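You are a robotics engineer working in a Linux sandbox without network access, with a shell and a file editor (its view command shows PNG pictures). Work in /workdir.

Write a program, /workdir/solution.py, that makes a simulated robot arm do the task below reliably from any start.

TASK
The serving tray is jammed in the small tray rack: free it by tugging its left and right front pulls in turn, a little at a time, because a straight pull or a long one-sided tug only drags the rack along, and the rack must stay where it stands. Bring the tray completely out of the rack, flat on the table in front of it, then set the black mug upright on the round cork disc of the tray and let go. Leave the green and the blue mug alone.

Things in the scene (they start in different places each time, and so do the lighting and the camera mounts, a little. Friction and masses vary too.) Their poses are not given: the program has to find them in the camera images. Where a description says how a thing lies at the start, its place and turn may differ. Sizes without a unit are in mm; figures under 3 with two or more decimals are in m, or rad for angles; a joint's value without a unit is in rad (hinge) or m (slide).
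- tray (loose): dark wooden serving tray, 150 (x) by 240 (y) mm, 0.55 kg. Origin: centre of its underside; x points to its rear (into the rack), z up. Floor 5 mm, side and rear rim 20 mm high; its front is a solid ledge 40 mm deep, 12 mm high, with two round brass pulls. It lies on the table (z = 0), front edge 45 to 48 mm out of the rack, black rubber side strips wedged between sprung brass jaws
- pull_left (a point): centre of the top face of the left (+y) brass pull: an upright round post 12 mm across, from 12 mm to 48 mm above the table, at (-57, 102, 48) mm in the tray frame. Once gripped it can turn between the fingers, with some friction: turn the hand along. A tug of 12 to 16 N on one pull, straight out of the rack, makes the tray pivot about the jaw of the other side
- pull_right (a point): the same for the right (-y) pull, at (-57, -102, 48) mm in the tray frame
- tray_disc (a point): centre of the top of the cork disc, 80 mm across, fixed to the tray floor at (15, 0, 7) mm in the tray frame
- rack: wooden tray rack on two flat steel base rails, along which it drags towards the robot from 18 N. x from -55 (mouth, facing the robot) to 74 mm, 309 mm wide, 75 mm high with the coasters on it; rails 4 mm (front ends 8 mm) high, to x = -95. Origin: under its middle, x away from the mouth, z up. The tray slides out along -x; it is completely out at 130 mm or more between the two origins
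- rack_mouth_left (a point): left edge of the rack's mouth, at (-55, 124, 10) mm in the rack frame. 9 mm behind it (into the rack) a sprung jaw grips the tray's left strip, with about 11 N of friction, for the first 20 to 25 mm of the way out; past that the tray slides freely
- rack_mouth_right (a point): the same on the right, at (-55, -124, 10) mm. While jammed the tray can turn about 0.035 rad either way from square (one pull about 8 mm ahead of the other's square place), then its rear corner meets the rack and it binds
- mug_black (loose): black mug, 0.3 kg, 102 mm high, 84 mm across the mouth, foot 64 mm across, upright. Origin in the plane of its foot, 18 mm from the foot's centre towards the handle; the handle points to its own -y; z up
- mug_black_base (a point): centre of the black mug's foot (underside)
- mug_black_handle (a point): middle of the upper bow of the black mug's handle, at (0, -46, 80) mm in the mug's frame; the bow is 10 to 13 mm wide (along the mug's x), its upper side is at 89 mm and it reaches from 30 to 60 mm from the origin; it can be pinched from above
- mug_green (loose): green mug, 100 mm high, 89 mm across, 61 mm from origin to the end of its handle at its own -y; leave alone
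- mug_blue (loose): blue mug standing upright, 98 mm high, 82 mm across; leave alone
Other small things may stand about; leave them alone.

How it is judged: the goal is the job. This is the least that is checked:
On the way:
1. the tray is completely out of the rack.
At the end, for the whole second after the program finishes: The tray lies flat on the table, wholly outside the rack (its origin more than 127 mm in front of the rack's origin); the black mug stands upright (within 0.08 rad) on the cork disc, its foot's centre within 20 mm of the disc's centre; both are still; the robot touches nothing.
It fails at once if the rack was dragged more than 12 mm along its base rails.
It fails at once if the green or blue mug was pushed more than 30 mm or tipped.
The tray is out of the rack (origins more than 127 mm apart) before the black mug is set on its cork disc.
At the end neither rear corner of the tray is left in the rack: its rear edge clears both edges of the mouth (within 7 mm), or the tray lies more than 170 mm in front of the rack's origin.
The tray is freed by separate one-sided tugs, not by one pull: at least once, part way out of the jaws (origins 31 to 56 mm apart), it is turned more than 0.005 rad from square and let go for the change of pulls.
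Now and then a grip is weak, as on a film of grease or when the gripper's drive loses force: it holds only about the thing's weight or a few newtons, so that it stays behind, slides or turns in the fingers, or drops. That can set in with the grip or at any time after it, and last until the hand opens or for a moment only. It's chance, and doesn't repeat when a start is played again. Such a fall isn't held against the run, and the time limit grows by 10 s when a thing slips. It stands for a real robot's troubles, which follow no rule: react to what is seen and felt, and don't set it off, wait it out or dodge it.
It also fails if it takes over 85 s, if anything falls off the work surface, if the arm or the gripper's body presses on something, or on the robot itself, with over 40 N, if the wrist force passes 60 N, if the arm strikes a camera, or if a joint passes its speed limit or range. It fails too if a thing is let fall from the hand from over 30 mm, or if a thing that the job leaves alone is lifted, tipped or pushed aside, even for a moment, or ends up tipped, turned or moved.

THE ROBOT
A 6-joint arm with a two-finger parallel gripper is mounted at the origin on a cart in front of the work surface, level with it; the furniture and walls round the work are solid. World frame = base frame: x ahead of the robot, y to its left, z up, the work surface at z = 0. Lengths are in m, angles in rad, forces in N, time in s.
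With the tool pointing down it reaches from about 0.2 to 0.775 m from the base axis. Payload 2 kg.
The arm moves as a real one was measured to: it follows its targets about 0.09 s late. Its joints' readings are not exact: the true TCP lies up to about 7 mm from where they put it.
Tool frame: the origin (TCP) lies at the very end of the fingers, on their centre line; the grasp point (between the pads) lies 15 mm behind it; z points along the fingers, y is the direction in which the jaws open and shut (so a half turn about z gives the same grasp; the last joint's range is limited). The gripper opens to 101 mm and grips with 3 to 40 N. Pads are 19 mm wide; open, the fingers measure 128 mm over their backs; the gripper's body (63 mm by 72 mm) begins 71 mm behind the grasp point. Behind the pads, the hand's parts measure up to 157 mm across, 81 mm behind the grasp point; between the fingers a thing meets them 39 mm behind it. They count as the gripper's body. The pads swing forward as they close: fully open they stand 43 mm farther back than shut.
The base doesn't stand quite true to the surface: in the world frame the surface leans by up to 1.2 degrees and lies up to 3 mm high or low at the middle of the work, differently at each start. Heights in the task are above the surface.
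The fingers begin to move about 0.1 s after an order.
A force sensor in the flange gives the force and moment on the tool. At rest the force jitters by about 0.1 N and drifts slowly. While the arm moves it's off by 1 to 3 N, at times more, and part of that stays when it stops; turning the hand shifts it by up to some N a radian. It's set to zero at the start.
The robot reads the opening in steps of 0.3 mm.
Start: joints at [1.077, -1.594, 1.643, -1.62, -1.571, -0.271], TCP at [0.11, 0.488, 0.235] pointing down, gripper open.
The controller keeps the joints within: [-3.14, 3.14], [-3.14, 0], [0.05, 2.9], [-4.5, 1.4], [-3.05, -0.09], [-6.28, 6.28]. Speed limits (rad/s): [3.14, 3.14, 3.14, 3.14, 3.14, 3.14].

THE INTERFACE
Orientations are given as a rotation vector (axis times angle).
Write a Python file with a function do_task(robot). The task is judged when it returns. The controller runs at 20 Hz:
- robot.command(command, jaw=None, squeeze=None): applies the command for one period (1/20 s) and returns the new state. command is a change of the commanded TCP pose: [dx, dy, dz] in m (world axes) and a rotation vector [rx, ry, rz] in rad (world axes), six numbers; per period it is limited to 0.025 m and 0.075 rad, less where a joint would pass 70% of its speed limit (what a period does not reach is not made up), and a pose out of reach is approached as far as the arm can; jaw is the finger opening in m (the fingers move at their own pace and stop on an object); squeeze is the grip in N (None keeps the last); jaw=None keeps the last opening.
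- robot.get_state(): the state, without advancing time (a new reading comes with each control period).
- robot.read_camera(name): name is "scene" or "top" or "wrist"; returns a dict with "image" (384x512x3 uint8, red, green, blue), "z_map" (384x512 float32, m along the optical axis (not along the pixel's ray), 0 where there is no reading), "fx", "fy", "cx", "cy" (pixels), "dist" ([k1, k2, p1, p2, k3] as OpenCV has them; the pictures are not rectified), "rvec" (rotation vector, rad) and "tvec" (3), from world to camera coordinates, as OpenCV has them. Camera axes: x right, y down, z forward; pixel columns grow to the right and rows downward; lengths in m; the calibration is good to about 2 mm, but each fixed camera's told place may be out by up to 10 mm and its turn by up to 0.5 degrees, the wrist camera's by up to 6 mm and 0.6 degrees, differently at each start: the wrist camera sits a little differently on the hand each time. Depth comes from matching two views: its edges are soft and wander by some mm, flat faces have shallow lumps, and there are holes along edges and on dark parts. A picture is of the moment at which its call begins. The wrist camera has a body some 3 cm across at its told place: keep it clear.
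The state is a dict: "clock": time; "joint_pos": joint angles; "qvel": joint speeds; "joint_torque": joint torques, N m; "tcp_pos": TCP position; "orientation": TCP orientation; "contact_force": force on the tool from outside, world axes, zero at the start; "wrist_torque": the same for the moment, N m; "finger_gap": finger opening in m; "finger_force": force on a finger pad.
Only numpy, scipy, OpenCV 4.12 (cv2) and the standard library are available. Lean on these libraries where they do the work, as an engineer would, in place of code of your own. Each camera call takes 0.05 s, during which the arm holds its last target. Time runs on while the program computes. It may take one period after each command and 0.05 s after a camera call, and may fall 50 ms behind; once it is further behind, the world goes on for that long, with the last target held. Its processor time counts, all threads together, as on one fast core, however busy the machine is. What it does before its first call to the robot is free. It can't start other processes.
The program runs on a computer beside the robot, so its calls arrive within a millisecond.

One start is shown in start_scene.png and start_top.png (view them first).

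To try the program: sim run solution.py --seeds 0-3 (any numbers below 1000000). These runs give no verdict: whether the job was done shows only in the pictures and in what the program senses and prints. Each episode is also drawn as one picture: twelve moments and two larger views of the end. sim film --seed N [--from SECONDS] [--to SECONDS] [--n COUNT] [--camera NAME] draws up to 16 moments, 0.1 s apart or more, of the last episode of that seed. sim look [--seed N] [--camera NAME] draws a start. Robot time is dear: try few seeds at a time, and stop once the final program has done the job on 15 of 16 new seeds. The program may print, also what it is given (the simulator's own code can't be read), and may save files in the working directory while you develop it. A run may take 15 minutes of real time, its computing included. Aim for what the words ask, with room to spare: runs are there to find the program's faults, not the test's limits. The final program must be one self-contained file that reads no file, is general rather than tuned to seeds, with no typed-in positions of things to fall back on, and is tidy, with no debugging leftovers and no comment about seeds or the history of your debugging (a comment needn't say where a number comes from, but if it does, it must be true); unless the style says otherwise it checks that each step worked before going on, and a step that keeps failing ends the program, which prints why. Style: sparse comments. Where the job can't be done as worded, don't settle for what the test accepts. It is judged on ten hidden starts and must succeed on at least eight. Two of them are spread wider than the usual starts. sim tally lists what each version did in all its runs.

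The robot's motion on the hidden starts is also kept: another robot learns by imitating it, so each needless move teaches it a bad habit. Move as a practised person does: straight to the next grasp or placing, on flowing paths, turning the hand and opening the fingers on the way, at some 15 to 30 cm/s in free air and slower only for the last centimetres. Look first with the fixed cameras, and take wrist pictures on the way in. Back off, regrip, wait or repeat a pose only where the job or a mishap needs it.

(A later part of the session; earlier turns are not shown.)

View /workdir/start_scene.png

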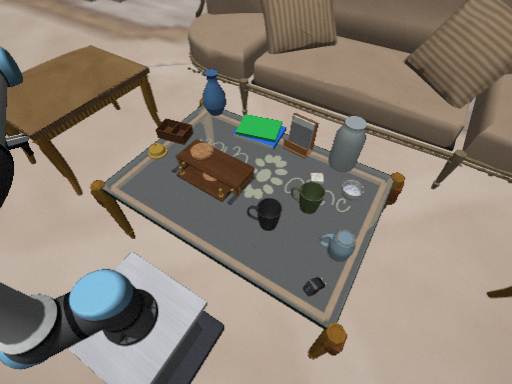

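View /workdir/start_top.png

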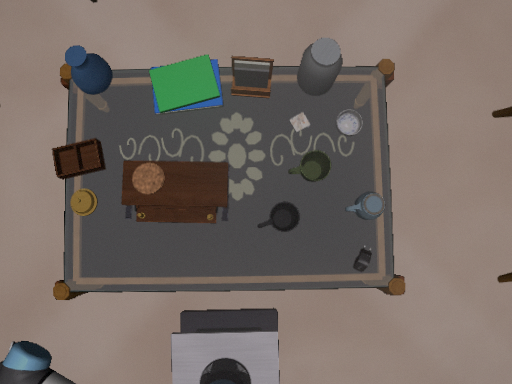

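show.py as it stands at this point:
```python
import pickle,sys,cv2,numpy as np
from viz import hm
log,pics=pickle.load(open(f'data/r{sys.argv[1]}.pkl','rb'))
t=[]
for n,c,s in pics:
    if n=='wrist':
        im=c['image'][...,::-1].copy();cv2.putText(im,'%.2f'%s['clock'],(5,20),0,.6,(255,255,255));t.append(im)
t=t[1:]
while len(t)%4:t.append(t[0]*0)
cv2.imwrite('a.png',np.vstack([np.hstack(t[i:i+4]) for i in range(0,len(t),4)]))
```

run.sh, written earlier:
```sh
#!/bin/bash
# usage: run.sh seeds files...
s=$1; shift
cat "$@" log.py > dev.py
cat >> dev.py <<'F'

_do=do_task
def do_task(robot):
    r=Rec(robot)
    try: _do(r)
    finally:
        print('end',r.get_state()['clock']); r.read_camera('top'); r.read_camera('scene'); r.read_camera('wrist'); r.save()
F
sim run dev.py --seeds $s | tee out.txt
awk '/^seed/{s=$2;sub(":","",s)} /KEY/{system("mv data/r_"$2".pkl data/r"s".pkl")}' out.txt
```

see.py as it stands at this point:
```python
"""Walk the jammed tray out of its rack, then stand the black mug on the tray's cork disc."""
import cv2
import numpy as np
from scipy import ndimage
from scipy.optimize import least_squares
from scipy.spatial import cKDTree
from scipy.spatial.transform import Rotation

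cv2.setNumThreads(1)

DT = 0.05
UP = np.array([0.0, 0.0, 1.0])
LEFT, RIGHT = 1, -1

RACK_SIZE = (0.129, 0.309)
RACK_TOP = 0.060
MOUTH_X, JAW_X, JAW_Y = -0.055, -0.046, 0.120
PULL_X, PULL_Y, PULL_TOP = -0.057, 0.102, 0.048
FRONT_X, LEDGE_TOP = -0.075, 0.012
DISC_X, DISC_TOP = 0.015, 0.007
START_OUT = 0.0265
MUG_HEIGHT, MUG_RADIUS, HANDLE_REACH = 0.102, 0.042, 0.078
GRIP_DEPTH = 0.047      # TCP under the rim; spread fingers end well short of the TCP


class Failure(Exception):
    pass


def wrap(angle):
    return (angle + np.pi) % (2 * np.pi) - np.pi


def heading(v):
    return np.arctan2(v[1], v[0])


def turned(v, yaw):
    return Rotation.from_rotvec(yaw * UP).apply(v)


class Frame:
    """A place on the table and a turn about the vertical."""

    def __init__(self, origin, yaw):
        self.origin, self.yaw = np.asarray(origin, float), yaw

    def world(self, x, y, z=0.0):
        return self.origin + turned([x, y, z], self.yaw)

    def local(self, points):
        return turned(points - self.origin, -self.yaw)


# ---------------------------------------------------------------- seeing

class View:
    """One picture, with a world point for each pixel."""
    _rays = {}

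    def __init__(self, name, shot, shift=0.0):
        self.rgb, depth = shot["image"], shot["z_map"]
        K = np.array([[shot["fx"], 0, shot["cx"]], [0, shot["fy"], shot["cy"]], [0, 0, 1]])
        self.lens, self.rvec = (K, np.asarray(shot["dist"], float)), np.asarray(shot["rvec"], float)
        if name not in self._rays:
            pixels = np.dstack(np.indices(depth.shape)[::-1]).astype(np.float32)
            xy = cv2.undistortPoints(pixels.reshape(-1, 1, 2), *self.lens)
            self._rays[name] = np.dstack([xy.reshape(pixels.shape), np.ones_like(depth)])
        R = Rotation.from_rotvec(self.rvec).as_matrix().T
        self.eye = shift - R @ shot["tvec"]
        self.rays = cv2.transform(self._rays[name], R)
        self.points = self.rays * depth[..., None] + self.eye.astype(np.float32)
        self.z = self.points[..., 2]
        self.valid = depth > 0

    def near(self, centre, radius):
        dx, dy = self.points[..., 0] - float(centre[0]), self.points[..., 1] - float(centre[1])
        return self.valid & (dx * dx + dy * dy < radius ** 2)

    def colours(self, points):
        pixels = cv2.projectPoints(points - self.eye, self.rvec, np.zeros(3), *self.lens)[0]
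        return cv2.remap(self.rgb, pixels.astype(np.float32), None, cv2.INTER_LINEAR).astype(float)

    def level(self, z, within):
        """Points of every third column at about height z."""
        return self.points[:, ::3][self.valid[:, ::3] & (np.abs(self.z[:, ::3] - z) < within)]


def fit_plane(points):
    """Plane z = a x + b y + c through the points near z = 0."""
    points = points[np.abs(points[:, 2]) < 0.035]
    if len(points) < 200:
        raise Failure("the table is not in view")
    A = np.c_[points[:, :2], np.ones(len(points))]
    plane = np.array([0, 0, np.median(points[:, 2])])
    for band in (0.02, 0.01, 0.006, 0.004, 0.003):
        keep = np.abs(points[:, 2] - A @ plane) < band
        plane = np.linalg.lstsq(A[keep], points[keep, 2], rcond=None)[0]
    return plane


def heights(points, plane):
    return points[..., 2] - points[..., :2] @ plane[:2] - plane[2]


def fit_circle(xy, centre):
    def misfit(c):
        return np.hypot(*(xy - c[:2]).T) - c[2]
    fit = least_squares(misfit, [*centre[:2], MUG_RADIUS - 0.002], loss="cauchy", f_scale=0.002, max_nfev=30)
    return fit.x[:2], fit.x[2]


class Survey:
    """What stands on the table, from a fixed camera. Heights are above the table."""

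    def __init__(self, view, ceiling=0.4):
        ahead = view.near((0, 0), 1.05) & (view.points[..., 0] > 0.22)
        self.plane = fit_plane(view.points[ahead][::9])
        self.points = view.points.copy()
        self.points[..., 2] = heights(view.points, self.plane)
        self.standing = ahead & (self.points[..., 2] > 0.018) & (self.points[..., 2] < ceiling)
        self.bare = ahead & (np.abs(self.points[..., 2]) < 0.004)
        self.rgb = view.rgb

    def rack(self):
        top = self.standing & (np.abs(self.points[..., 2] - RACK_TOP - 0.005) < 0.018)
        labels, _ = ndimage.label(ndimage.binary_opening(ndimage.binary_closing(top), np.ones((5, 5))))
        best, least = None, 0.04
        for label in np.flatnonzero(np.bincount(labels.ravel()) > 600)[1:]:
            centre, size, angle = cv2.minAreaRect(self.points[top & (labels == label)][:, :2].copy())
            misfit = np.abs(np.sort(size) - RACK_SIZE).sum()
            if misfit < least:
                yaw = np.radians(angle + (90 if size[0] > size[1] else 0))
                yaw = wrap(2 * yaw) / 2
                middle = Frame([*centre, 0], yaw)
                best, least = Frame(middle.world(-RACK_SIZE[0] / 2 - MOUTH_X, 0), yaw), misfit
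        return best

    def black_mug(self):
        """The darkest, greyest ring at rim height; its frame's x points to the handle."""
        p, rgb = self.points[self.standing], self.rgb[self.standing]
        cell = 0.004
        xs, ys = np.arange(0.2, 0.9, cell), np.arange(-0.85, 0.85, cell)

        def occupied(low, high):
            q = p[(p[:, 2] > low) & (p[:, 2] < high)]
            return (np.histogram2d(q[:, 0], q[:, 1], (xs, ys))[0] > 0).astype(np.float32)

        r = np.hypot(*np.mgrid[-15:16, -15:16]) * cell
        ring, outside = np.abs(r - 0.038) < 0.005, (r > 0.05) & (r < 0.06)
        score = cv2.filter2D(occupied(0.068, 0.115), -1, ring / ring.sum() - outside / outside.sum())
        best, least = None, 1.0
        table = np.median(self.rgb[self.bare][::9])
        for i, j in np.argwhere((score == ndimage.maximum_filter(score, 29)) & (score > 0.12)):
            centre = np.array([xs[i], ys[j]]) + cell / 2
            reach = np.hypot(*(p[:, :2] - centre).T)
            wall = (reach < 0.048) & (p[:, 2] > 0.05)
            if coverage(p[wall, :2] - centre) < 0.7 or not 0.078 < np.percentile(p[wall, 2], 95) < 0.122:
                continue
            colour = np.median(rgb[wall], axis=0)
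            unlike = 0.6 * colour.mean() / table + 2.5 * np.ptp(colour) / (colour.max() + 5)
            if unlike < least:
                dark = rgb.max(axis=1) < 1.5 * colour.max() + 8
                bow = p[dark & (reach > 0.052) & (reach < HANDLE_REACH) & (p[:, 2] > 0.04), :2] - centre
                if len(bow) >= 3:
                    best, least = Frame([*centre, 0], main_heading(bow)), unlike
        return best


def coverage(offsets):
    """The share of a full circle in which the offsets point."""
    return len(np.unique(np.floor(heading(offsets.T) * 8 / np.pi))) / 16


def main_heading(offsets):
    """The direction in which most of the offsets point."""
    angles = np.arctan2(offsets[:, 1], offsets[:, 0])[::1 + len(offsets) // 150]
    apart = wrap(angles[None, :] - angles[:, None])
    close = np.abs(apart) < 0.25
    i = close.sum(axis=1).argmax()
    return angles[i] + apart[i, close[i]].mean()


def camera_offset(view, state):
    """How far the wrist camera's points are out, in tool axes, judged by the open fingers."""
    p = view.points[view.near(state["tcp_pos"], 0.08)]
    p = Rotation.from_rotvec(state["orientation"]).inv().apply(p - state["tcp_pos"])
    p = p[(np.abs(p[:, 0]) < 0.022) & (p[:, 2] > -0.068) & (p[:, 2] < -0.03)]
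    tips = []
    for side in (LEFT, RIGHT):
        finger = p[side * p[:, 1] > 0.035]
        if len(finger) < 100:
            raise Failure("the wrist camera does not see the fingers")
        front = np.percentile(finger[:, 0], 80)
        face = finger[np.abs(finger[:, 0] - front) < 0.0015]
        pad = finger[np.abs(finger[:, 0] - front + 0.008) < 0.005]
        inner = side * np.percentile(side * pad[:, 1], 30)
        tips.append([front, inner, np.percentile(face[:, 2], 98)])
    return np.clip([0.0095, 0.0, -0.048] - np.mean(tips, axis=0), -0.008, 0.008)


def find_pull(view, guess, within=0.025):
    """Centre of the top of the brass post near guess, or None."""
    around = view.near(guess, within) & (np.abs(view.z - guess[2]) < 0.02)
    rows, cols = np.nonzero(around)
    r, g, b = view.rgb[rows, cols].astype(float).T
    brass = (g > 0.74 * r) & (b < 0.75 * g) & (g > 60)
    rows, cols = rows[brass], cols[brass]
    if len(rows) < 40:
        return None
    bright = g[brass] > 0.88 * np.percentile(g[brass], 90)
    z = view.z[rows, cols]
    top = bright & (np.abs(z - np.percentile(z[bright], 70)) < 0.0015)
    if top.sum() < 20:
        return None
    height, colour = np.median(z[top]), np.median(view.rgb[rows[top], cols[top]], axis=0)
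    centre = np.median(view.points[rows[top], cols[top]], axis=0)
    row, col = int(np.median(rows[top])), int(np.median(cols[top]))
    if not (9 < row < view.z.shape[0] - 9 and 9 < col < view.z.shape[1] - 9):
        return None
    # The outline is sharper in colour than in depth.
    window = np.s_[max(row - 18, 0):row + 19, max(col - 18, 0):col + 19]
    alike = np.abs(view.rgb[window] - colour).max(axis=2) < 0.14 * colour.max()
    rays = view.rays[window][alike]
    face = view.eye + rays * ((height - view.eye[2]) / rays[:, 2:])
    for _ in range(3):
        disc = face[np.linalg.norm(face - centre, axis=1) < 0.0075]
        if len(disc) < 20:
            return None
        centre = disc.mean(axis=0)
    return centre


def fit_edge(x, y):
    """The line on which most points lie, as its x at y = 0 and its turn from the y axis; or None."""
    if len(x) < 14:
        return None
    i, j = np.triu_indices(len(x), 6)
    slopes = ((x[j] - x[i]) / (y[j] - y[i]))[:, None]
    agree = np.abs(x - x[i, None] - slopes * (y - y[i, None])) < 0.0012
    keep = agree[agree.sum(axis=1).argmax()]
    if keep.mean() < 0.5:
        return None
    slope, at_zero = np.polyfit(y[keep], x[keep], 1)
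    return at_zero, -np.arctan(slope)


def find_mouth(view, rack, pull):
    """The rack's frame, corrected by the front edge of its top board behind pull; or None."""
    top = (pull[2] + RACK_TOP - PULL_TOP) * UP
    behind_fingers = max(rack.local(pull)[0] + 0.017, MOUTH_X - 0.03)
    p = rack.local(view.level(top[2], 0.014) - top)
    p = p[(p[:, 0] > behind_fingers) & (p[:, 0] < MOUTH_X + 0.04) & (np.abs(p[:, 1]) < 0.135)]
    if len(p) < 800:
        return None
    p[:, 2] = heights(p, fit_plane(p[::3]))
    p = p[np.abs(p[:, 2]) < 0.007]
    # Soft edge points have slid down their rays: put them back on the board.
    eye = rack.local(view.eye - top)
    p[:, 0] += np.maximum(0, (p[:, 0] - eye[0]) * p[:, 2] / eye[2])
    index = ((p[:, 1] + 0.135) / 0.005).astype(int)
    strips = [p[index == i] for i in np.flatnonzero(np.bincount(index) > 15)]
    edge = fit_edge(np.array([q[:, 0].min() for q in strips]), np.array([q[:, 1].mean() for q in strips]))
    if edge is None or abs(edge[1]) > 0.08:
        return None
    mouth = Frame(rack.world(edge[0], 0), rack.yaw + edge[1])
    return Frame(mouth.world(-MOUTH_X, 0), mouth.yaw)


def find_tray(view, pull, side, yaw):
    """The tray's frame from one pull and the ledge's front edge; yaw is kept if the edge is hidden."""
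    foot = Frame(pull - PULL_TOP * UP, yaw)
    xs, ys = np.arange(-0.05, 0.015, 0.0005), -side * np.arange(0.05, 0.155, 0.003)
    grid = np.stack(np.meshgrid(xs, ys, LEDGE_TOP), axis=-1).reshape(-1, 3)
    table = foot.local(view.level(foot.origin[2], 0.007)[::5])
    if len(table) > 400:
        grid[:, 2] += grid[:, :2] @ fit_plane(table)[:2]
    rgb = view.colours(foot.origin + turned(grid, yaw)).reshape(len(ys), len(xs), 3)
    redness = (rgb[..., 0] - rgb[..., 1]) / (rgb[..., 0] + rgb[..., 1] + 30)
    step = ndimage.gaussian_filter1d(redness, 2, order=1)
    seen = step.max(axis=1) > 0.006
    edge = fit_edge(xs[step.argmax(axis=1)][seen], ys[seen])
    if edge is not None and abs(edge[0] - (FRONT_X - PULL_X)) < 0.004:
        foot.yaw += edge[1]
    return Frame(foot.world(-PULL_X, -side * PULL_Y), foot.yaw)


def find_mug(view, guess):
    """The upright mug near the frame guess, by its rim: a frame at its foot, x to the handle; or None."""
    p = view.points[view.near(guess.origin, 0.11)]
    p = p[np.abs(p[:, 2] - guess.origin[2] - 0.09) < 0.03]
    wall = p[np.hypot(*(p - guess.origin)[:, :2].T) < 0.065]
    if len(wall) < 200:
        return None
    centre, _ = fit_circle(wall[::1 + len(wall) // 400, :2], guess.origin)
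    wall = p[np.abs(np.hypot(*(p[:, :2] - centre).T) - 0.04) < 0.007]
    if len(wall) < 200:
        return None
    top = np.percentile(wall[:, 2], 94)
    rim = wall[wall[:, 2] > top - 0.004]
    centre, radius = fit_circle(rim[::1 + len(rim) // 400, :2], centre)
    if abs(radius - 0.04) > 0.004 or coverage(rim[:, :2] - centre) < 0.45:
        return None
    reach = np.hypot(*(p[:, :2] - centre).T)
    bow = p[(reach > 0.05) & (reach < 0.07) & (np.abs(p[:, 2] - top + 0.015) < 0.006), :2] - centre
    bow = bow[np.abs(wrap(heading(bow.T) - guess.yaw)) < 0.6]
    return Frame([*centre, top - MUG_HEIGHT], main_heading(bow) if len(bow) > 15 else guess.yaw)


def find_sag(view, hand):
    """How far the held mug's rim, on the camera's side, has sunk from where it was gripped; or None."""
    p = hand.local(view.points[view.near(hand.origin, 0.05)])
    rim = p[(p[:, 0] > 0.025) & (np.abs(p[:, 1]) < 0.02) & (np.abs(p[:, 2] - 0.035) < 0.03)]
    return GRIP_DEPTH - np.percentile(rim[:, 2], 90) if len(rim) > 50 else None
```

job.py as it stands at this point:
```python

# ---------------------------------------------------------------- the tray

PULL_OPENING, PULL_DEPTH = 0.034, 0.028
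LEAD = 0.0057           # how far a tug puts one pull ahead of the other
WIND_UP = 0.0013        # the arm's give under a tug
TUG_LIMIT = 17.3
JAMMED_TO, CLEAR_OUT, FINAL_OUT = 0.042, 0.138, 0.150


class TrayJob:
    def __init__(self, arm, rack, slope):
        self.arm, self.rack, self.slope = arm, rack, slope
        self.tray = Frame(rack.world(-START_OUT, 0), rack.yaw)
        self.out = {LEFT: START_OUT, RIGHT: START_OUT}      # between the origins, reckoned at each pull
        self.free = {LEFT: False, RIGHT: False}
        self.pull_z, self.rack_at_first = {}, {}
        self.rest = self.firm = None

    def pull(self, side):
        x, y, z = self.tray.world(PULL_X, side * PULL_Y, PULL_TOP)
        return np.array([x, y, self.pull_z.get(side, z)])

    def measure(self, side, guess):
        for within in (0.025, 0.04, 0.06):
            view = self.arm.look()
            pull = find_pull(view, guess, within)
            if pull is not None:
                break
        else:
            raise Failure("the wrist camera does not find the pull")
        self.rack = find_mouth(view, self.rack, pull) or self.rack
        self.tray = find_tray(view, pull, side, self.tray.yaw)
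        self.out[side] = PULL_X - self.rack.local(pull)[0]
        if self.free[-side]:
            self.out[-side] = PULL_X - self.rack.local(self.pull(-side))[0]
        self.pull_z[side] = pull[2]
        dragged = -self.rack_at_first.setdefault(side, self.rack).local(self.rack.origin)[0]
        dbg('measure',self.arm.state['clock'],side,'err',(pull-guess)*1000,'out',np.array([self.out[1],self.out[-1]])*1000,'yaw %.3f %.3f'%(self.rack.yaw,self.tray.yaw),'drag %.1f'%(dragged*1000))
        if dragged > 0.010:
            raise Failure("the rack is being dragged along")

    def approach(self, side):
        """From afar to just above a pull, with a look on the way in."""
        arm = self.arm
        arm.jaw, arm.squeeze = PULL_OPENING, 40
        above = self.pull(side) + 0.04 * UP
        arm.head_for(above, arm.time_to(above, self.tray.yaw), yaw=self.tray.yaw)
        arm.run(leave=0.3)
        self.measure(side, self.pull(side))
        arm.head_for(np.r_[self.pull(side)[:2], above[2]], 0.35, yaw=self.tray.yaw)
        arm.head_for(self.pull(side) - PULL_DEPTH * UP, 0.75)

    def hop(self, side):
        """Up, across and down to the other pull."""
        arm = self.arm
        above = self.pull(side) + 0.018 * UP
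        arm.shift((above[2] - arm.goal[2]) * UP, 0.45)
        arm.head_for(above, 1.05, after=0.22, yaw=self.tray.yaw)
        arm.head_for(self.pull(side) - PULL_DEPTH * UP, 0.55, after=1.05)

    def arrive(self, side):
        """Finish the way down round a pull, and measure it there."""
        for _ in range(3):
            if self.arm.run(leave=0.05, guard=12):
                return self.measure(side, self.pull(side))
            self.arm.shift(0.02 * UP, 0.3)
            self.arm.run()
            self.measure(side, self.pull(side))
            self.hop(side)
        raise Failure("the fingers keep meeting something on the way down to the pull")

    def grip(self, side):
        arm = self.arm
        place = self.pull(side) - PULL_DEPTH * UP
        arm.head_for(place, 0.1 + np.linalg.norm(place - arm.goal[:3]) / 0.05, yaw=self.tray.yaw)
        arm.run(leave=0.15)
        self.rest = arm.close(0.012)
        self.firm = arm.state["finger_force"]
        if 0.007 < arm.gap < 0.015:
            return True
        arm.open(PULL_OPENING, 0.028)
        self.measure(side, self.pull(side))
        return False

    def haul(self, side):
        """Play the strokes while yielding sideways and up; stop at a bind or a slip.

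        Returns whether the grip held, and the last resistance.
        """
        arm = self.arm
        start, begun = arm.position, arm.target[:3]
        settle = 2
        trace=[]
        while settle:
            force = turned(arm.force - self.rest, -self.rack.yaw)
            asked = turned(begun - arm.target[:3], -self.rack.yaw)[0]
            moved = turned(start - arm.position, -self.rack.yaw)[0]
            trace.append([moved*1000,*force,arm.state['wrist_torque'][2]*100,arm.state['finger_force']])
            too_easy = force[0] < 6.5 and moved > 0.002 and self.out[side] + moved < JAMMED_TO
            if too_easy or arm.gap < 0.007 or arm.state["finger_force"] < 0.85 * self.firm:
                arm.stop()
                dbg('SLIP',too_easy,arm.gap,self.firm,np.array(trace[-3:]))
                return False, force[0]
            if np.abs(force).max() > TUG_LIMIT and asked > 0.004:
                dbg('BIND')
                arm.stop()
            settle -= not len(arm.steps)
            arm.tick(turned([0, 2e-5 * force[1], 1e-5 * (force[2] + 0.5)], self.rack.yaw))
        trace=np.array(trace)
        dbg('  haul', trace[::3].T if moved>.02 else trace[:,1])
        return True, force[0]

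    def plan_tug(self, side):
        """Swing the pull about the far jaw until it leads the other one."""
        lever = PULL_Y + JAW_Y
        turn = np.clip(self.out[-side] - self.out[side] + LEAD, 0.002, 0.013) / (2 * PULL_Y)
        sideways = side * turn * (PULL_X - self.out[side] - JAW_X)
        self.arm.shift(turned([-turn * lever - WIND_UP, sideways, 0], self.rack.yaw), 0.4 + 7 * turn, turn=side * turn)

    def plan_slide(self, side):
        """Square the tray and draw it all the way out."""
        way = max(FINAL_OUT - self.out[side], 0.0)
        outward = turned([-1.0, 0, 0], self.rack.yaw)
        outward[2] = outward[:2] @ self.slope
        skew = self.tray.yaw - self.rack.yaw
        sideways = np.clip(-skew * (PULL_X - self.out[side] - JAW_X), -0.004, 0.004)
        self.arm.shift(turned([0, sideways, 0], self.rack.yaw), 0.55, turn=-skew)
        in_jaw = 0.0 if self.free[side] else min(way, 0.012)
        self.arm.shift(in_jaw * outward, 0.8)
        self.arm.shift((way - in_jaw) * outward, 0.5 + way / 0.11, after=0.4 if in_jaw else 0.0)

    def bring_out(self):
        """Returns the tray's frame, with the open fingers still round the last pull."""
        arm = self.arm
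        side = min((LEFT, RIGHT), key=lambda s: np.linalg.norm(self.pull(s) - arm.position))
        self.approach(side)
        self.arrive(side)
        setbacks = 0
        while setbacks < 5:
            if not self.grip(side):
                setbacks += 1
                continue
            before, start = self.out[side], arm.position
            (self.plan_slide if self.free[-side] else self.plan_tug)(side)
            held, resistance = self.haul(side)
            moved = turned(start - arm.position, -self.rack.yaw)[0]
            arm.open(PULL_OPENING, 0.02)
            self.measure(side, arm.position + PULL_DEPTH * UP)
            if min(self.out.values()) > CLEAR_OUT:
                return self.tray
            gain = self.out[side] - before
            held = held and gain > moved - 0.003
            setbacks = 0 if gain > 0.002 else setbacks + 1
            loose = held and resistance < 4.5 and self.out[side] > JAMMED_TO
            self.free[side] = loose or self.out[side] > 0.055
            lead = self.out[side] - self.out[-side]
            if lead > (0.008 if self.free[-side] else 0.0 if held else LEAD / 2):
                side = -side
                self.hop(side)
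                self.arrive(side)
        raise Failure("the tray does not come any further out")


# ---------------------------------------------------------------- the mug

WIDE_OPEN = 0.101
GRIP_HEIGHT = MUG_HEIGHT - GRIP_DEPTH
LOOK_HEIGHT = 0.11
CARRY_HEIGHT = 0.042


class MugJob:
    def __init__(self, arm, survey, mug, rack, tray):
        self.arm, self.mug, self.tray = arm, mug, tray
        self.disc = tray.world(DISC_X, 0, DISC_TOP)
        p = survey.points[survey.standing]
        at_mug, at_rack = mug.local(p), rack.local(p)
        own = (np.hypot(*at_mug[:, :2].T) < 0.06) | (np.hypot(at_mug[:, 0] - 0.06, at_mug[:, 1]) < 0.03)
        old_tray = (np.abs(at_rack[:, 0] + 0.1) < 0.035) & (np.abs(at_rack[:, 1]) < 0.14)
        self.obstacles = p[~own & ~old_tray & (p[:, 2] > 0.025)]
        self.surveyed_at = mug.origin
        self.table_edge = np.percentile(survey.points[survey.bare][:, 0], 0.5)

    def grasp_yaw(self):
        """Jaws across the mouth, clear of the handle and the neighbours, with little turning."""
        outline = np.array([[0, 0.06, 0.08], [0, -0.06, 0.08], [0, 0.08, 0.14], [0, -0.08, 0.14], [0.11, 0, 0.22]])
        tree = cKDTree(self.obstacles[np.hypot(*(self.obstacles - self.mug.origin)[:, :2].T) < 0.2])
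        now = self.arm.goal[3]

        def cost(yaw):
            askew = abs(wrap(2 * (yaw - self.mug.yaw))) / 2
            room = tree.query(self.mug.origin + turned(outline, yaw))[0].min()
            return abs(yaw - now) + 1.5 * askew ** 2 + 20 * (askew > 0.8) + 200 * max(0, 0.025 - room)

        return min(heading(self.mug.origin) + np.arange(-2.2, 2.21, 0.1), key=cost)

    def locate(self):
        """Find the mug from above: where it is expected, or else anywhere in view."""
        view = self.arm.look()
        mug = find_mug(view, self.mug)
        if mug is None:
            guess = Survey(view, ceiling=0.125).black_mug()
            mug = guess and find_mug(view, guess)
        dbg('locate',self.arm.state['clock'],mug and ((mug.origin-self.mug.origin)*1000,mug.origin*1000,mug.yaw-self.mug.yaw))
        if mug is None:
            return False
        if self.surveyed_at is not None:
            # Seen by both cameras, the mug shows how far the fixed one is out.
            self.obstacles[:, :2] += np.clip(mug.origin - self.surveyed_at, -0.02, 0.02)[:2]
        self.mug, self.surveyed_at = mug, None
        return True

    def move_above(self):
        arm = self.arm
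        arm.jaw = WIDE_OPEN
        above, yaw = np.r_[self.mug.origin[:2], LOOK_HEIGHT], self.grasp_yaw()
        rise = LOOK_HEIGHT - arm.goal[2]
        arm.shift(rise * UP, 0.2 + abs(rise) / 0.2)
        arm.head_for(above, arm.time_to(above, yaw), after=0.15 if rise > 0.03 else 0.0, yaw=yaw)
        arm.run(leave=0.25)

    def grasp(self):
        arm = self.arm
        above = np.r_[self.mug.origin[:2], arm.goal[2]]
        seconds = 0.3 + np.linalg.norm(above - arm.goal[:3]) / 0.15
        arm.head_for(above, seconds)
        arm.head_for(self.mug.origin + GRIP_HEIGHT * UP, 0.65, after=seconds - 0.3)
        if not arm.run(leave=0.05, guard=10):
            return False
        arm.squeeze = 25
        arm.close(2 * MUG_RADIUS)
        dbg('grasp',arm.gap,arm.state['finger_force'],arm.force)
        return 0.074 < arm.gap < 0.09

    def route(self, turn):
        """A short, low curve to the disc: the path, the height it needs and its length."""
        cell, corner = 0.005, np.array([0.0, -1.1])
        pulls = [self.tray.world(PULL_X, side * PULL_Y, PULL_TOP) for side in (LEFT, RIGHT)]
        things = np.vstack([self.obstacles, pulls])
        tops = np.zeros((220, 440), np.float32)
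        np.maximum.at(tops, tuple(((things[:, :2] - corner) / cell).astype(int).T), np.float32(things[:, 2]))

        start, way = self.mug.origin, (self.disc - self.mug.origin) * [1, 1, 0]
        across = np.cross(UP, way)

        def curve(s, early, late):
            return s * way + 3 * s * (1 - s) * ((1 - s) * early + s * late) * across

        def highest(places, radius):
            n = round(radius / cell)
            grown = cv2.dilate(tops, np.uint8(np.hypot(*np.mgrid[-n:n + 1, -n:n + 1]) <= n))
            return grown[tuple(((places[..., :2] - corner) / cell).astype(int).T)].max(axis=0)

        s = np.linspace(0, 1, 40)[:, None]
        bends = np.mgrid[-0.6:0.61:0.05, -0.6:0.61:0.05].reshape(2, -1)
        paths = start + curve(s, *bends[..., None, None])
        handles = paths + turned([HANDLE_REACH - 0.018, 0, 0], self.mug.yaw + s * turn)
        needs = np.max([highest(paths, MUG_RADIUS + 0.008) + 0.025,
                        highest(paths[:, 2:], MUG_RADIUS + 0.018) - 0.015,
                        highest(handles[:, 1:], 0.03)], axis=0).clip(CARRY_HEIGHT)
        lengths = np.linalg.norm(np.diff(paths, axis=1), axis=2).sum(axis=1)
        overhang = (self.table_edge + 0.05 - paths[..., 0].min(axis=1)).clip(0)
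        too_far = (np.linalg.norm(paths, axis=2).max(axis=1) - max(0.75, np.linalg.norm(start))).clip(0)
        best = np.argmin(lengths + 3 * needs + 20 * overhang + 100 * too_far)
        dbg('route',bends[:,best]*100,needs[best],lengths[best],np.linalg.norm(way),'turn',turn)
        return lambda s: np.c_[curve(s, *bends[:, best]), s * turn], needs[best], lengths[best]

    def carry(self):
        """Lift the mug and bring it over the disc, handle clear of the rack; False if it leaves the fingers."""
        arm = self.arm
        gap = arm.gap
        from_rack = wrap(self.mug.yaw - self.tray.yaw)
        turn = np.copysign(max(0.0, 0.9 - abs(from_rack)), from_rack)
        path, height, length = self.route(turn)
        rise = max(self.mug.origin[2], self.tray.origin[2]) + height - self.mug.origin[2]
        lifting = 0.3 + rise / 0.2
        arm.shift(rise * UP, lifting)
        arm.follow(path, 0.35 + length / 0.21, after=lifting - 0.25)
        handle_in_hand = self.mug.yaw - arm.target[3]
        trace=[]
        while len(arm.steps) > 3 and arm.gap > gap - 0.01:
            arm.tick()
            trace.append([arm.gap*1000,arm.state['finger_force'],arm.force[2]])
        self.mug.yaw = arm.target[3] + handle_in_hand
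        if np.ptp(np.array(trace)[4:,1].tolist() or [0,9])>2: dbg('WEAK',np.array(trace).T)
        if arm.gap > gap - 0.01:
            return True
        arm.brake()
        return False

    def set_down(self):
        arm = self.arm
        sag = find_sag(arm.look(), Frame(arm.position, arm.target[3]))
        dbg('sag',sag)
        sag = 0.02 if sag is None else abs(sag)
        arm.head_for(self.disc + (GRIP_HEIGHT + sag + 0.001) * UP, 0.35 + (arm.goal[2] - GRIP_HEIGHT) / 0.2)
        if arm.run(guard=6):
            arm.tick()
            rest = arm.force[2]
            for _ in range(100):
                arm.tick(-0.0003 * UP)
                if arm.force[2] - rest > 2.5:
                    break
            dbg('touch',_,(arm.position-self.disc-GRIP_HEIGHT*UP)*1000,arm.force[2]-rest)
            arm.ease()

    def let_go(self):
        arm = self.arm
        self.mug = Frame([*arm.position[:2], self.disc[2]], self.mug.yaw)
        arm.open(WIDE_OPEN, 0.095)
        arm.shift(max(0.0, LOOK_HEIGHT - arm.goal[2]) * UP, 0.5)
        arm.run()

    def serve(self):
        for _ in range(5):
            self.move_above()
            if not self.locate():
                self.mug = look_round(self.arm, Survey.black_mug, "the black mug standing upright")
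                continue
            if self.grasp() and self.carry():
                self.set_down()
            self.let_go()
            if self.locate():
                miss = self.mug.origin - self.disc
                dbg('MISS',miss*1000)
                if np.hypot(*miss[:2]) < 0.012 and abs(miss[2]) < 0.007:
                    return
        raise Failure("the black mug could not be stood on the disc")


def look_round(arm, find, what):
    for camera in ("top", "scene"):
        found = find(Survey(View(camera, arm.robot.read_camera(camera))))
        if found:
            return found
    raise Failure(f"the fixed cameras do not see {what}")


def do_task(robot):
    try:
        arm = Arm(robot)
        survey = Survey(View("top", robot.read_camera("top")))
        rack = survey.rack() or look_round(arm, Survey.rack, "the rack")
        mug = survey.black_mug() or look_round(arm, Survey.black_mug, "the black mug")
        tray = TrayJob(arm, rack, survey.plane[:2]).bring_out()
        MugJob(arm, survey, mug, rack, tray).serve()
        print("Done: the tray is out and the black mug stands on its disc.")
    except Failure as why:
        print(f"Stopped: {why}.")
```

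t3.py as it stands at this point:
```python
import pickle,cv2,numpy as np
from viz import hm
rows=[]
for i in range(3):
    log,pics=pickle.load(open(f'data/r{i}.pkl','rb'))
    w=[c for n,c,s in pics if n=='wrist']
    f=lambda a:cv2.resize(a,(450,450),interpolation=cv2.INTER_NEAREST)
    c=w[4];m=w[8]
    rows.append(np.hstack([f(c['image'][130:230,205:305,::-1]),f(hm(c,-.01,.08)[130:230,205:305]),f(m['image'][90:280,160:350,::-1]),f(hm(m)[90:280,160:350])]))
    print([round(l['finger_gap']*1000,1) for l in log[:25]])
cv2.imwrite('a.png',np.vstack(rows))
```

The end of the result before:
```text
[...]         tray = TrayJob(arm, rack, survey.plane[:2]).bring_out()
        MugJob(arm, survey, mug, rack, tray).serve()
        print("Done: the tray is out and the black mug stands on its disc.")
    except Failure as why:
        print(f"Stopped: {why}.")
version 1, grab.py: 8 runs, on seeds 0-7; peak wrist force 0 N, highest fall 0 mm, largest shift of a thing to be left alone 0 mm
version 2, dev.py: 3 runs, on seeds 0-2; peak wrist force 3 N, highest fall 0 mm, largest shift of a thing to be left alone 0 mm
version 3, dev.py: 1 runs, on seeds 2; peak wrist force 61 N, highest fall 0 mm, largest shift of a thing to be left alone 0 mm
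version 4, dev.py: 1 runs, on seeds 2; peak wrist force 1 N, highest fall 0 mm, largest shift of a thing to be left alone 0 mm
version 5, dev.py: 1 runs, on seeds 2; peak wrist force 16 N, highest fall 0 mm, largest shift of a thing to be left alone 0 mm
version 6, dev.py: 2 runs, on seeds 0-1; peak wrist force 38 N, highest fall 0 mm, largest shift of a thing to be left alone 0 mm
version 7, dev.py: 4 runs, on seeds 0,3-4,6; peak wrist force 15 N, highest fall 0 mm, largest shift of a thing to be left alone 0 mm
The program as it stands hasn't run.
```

```bash
cd /workdir; python3 - <<'E'
s=open('see.py').read()
s=s[:s.index("def find_sag")]+'''def find_sag(view, hand):
    """How far the held mug's foot has sunk by sliding or tilting, judged by its rim; or None."""
    p = hand.local(view.points[view.near(hand.origin, MUG_RADIUS + 0.003)])
    p = p[(np.hypot(p[:, 0], p[:, 1]) > 0.035) & (np.abs(p[:, 2] - 0.035) < 0.03)]
    xs = np.arange(0.016, 0.04, 0.004)
    slices = [p[np.abs(p[:, 0] - x) < 0.002, 2] for x in xs]
    if min(map(len, slices)) < 20:
        return None
    rim = [np.median(z[z > np.sort(z)[-10] - 0.001]) for z in slices]
    tilt, height = np.polyfit(xs, rim, 1)
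    return GRIP_DEPTH - height + FOOT_RADIUS * abs(tilt)

'''
s=s.replace("MUG_RADIUS, HANDLE_REACH = 0.102, 0.042, 0.078","MUG_RADIUS, FOOT_RADIUS, HANDLE_REACH = 0.102, 0.042, 0.032, 0.078")
open('see.py','w').write(s)
s=open('job.py').read()
s=s.replace("gap - 0.01:","gap - 0.006:").replace("arm.squeeze = 25","arm.squeeze = 16").replace("else abs(sag)","else max(sag, 0.0)")
s=s.replace("(GRIP_HEIGHT + sag + 0.001)","(GRIP_HEIGHT + sag + 0.0005)")
s=s.replace('''        arm.open(WIDE_OPEN, 0.095)
''','''        arm.open(WIDE_OPEN, 0.09 if arm.gap > 0.076 else 0.0)
''')
open('job.py','w').write(s)
E
cat > t7.py <<'E'
from see import *
import pickle
for i in (0,1,3,4,6):
    log,pics=pickle.load(open(f'data/r{i}.pkl','rb'))
    off=camera_offset(View('wrist',pics[0][1]),pics[0][2])
    for n,c,s in pics:
        if n=='wrist' and .07<s['finger_gap']<.09:
            R=Rotation.from_rotvec(s['orientation']);v=View(n,c,R.apply(off));print(i,find_sag(v,Frame(s['tcp_pos'],heading(R.apply([1,0,0])))))
E
python3 t7.py
cat > inject.py <<'E'

_carry=MugJob.carry
_drops=[0.24,0.15]
def carry(self):
    arm=self.arm; tick=arm.tick; n=[None]
    def t(*a):
        d=np.hypot(*(arm.position-self.disc)[:2])
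        if n[0] is None and _drops and d<_drops[0]+.04 and arm.position[2]>.09:
            _drops.pop(0); n[0]=0; arm.jaw=.087; print('INJECT',arm.state['clock'],d)
        elif n[0] is not None:
            n[0]+=1
            if n[0]==3: arm.jaw=0
        tick(*a)
    arm.tick=t
    try: return _carry(self)
    finally: del arm.tick
MugJob.carry=carry
E
./run.sh 5,7 see.py arm.py job.py inject.py | grep -v -e measure -e haul -e '^     \['
```

```text
0 -0.00041439843087582977
1 -4.693265820017011e-05
1 0.00010638503084594761
3 -0.0002301636706557993
4 0.0019390133403254638
6 0.000848955795163361
seed 5: ran (32.65 s)
  peaks (forces smoothed over 0.04 s; joint_speed as a share of its limit): {'wrist_N': 13.94, 'joint_speed': 0.52}
  printed:
    locate 20.15 (array([ 6.8,  2.2, -5.7]), array([ 376.8, -281.8,   -5.7]), 0.046778363924174116)
    grasp 0.08207 17.966980752535164 [0.4 0.6 8.4]
    route [0. 0.] 0.042 0.40858689330389053 0.4085868933038904 turn 0.0
    INJECT 22.55 0.26740590517506485
    WEAK [[82.1 81.8 81.8 81.8 81.8 81.8 81.8 81.8 81.8 81.8 81.8 81.8 81.8 81.8 81.8 81.8 81.8 81.8 81.8 81.8 81.8 81.8 81.8 81.8 81.8 81.8 81.8 81.8 86.3 86.9 86.9 82.1 75.8]
    locate 23.4 (array([ 112.6, -211.9,  -20.4]), array([ 523.2, -258.8,   -9.8]), -0.07209039509736526)
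    MISS [  88.6 -381.5  -20.4]
    locate 24.65 (array([-0.6, -0.8,  2.2]), array([ 522.6, -259.7,   -7.6]), 0.17519449039680146)
    grasp 0.086881 22.097068733469314 [-2.1  0.1  5.9]
    route [0. 0.] 0.12599997 0.3923779829340231 0.3923779829340231 turn 0.0
    INJECT 27.65 0.17672931206034495
    sag 0.0009687008153971919
    touch 17 [-0.2  0.  -3.7] 3.358400810063266
    locate 31.15 (array([-0. , -0.8, -3.9]), array([434.4, 121.9,   6.7]), 0.002970921714667618)
    MISS [-0.2 -0.8 -3.9]
    Done: the tray is out and the black mug stands on its disc.
    end 31.2
    KEY 754248
seed 7: ran (30.75 s)
  peaks (forces smoothed over 0.04 s; joint_speed as a share of its limit): {'wrist_N': 13.94, 'joint_speed': 0.45}
  printed:
    locate 21.05 (array([ 0.4,  8.5, -5.4]), array([ 350.4, -327.5,   -5.4]), 0.011788416194394635)
    grasp 0.081787 18.05814217115767 [-0.4  0.5  7.2]
    route [ -5. -10.] 0.042 0.5072400747446569 0.5027612614915398 turn 0.0
    INJECT 23.85 0.26884990839802025
    WEAK [[81.8 81.5 81.5 81.5 81.5 81.5 81.5 81.5 81.5 81.5 81.5 81.5 81.5 81.5 81.5 81.5 81.5 81.5 81.5 81.5 81.5 81.5 81.5 81.5 81.5 81.5 81.5 81.5 81.5 81.5 81.5 81.5 81.5 81.5 81.5 81.5 86.3 86.9 86.9 82.1 75.8 69.3]
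    locate 24.75 None
    locate 24.95 None
    locate 26.25 None
    locate 27.7 None
    locate 29.2 None
    Stopped: the black mug could not be stood on the disc.
    end 29.3
    KEY 1045536
seed 5 drawn, picture: /workdir/pics/film_22_5.png
seed 7 drawn, picture: /workdir/pics/film_22_7.png
2 run
```

```bash
cd /workdir; cat > show.py <<'E'
import pickle,sys,cv2,numpy as np
rows=[]
for a in sys.argv[1:]:
    log,pics=pickle.load(open(f'data/r{a}.pkl','rb'))
    t=[]
    for n,c,s in pics[2:]:
        if s['finger_gap']>.06 and n=='wrist':
            im=c['image'][...,::-1].copy();cv2.putText(im,'%s %.2f'%(a,s['clock']),(5,20),0,.6,(255,255,255));t.append(im)
    rows.append(np.hstack((t+[t[0]*0]*4)[:4]))
cv2.imwrite('a.png',np.vstack(rows))
E
python3 show.py 5 7; sim film --seed 7 --from 23.8 --to 25 --n 12 --camera wrist;  sim film --seed 5 --from 22.5 --to 31 --n 12 --camera wrist; sim tally | tail -2
```

View /workdir/a.png

```text
picture: /workdir/pics/part_1_7.png
picture: /workdir/pics/part_2_5.png
version 8, dev.py: 2 runs, on seeds 5,7; peak wrist force 14 N, highest fall 22 mm, largest shift of a thing to be left alone 392 mm
The program as it stands hasn't run.
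```

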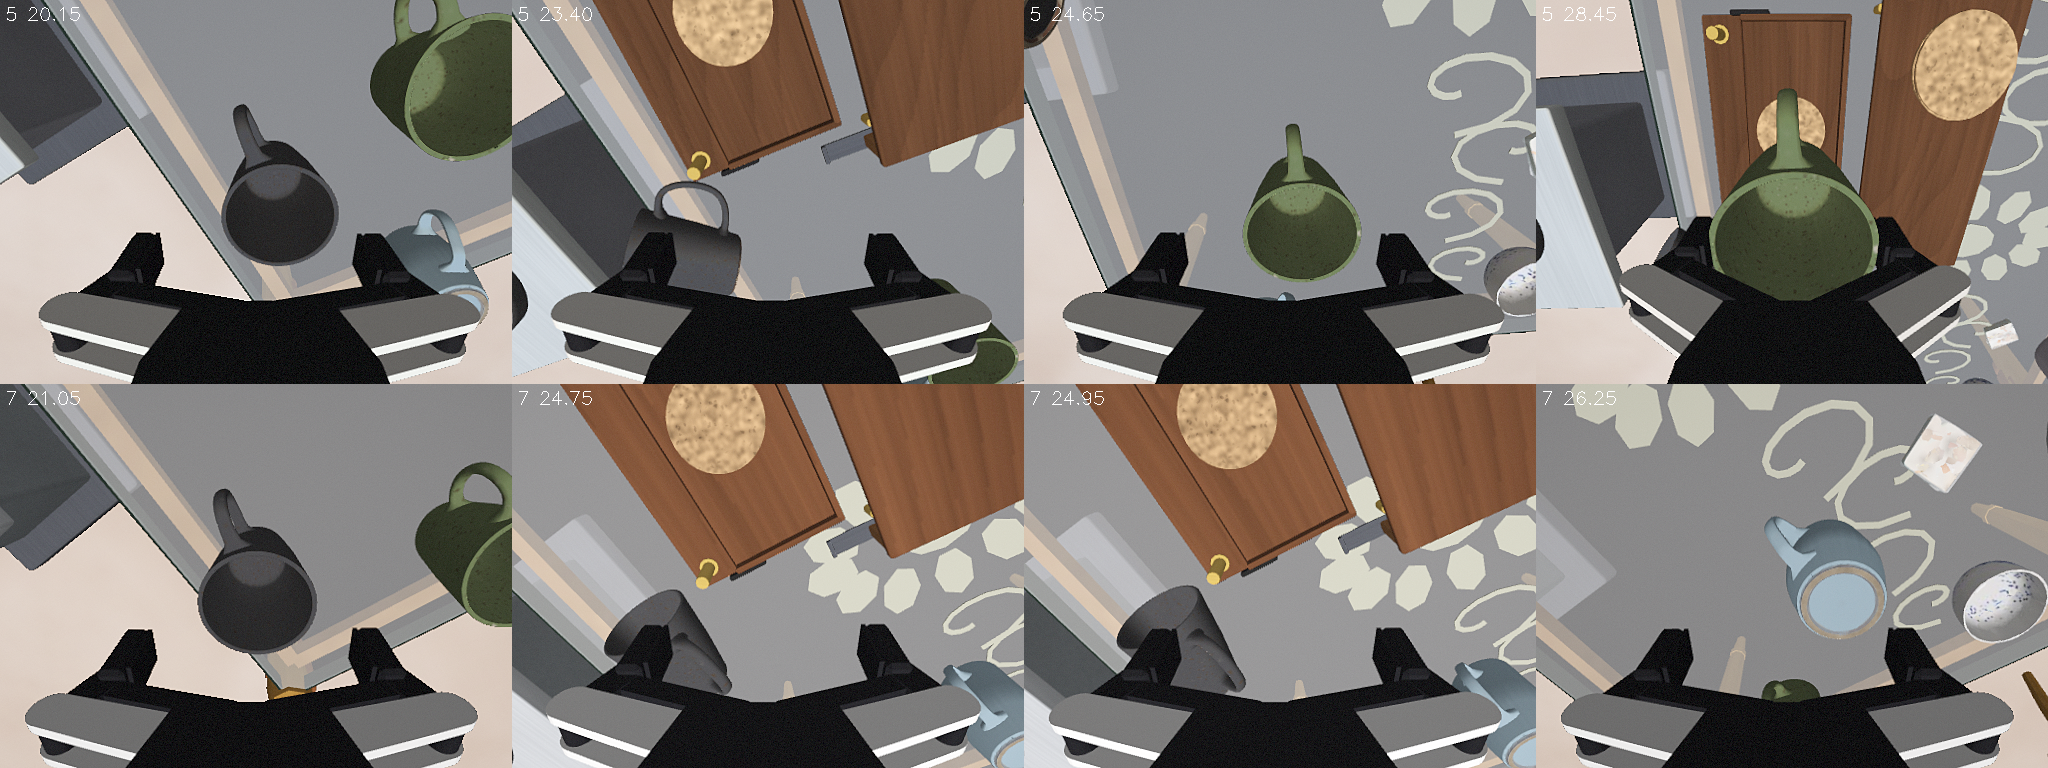

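View /workdir/pics/part_1_7.png

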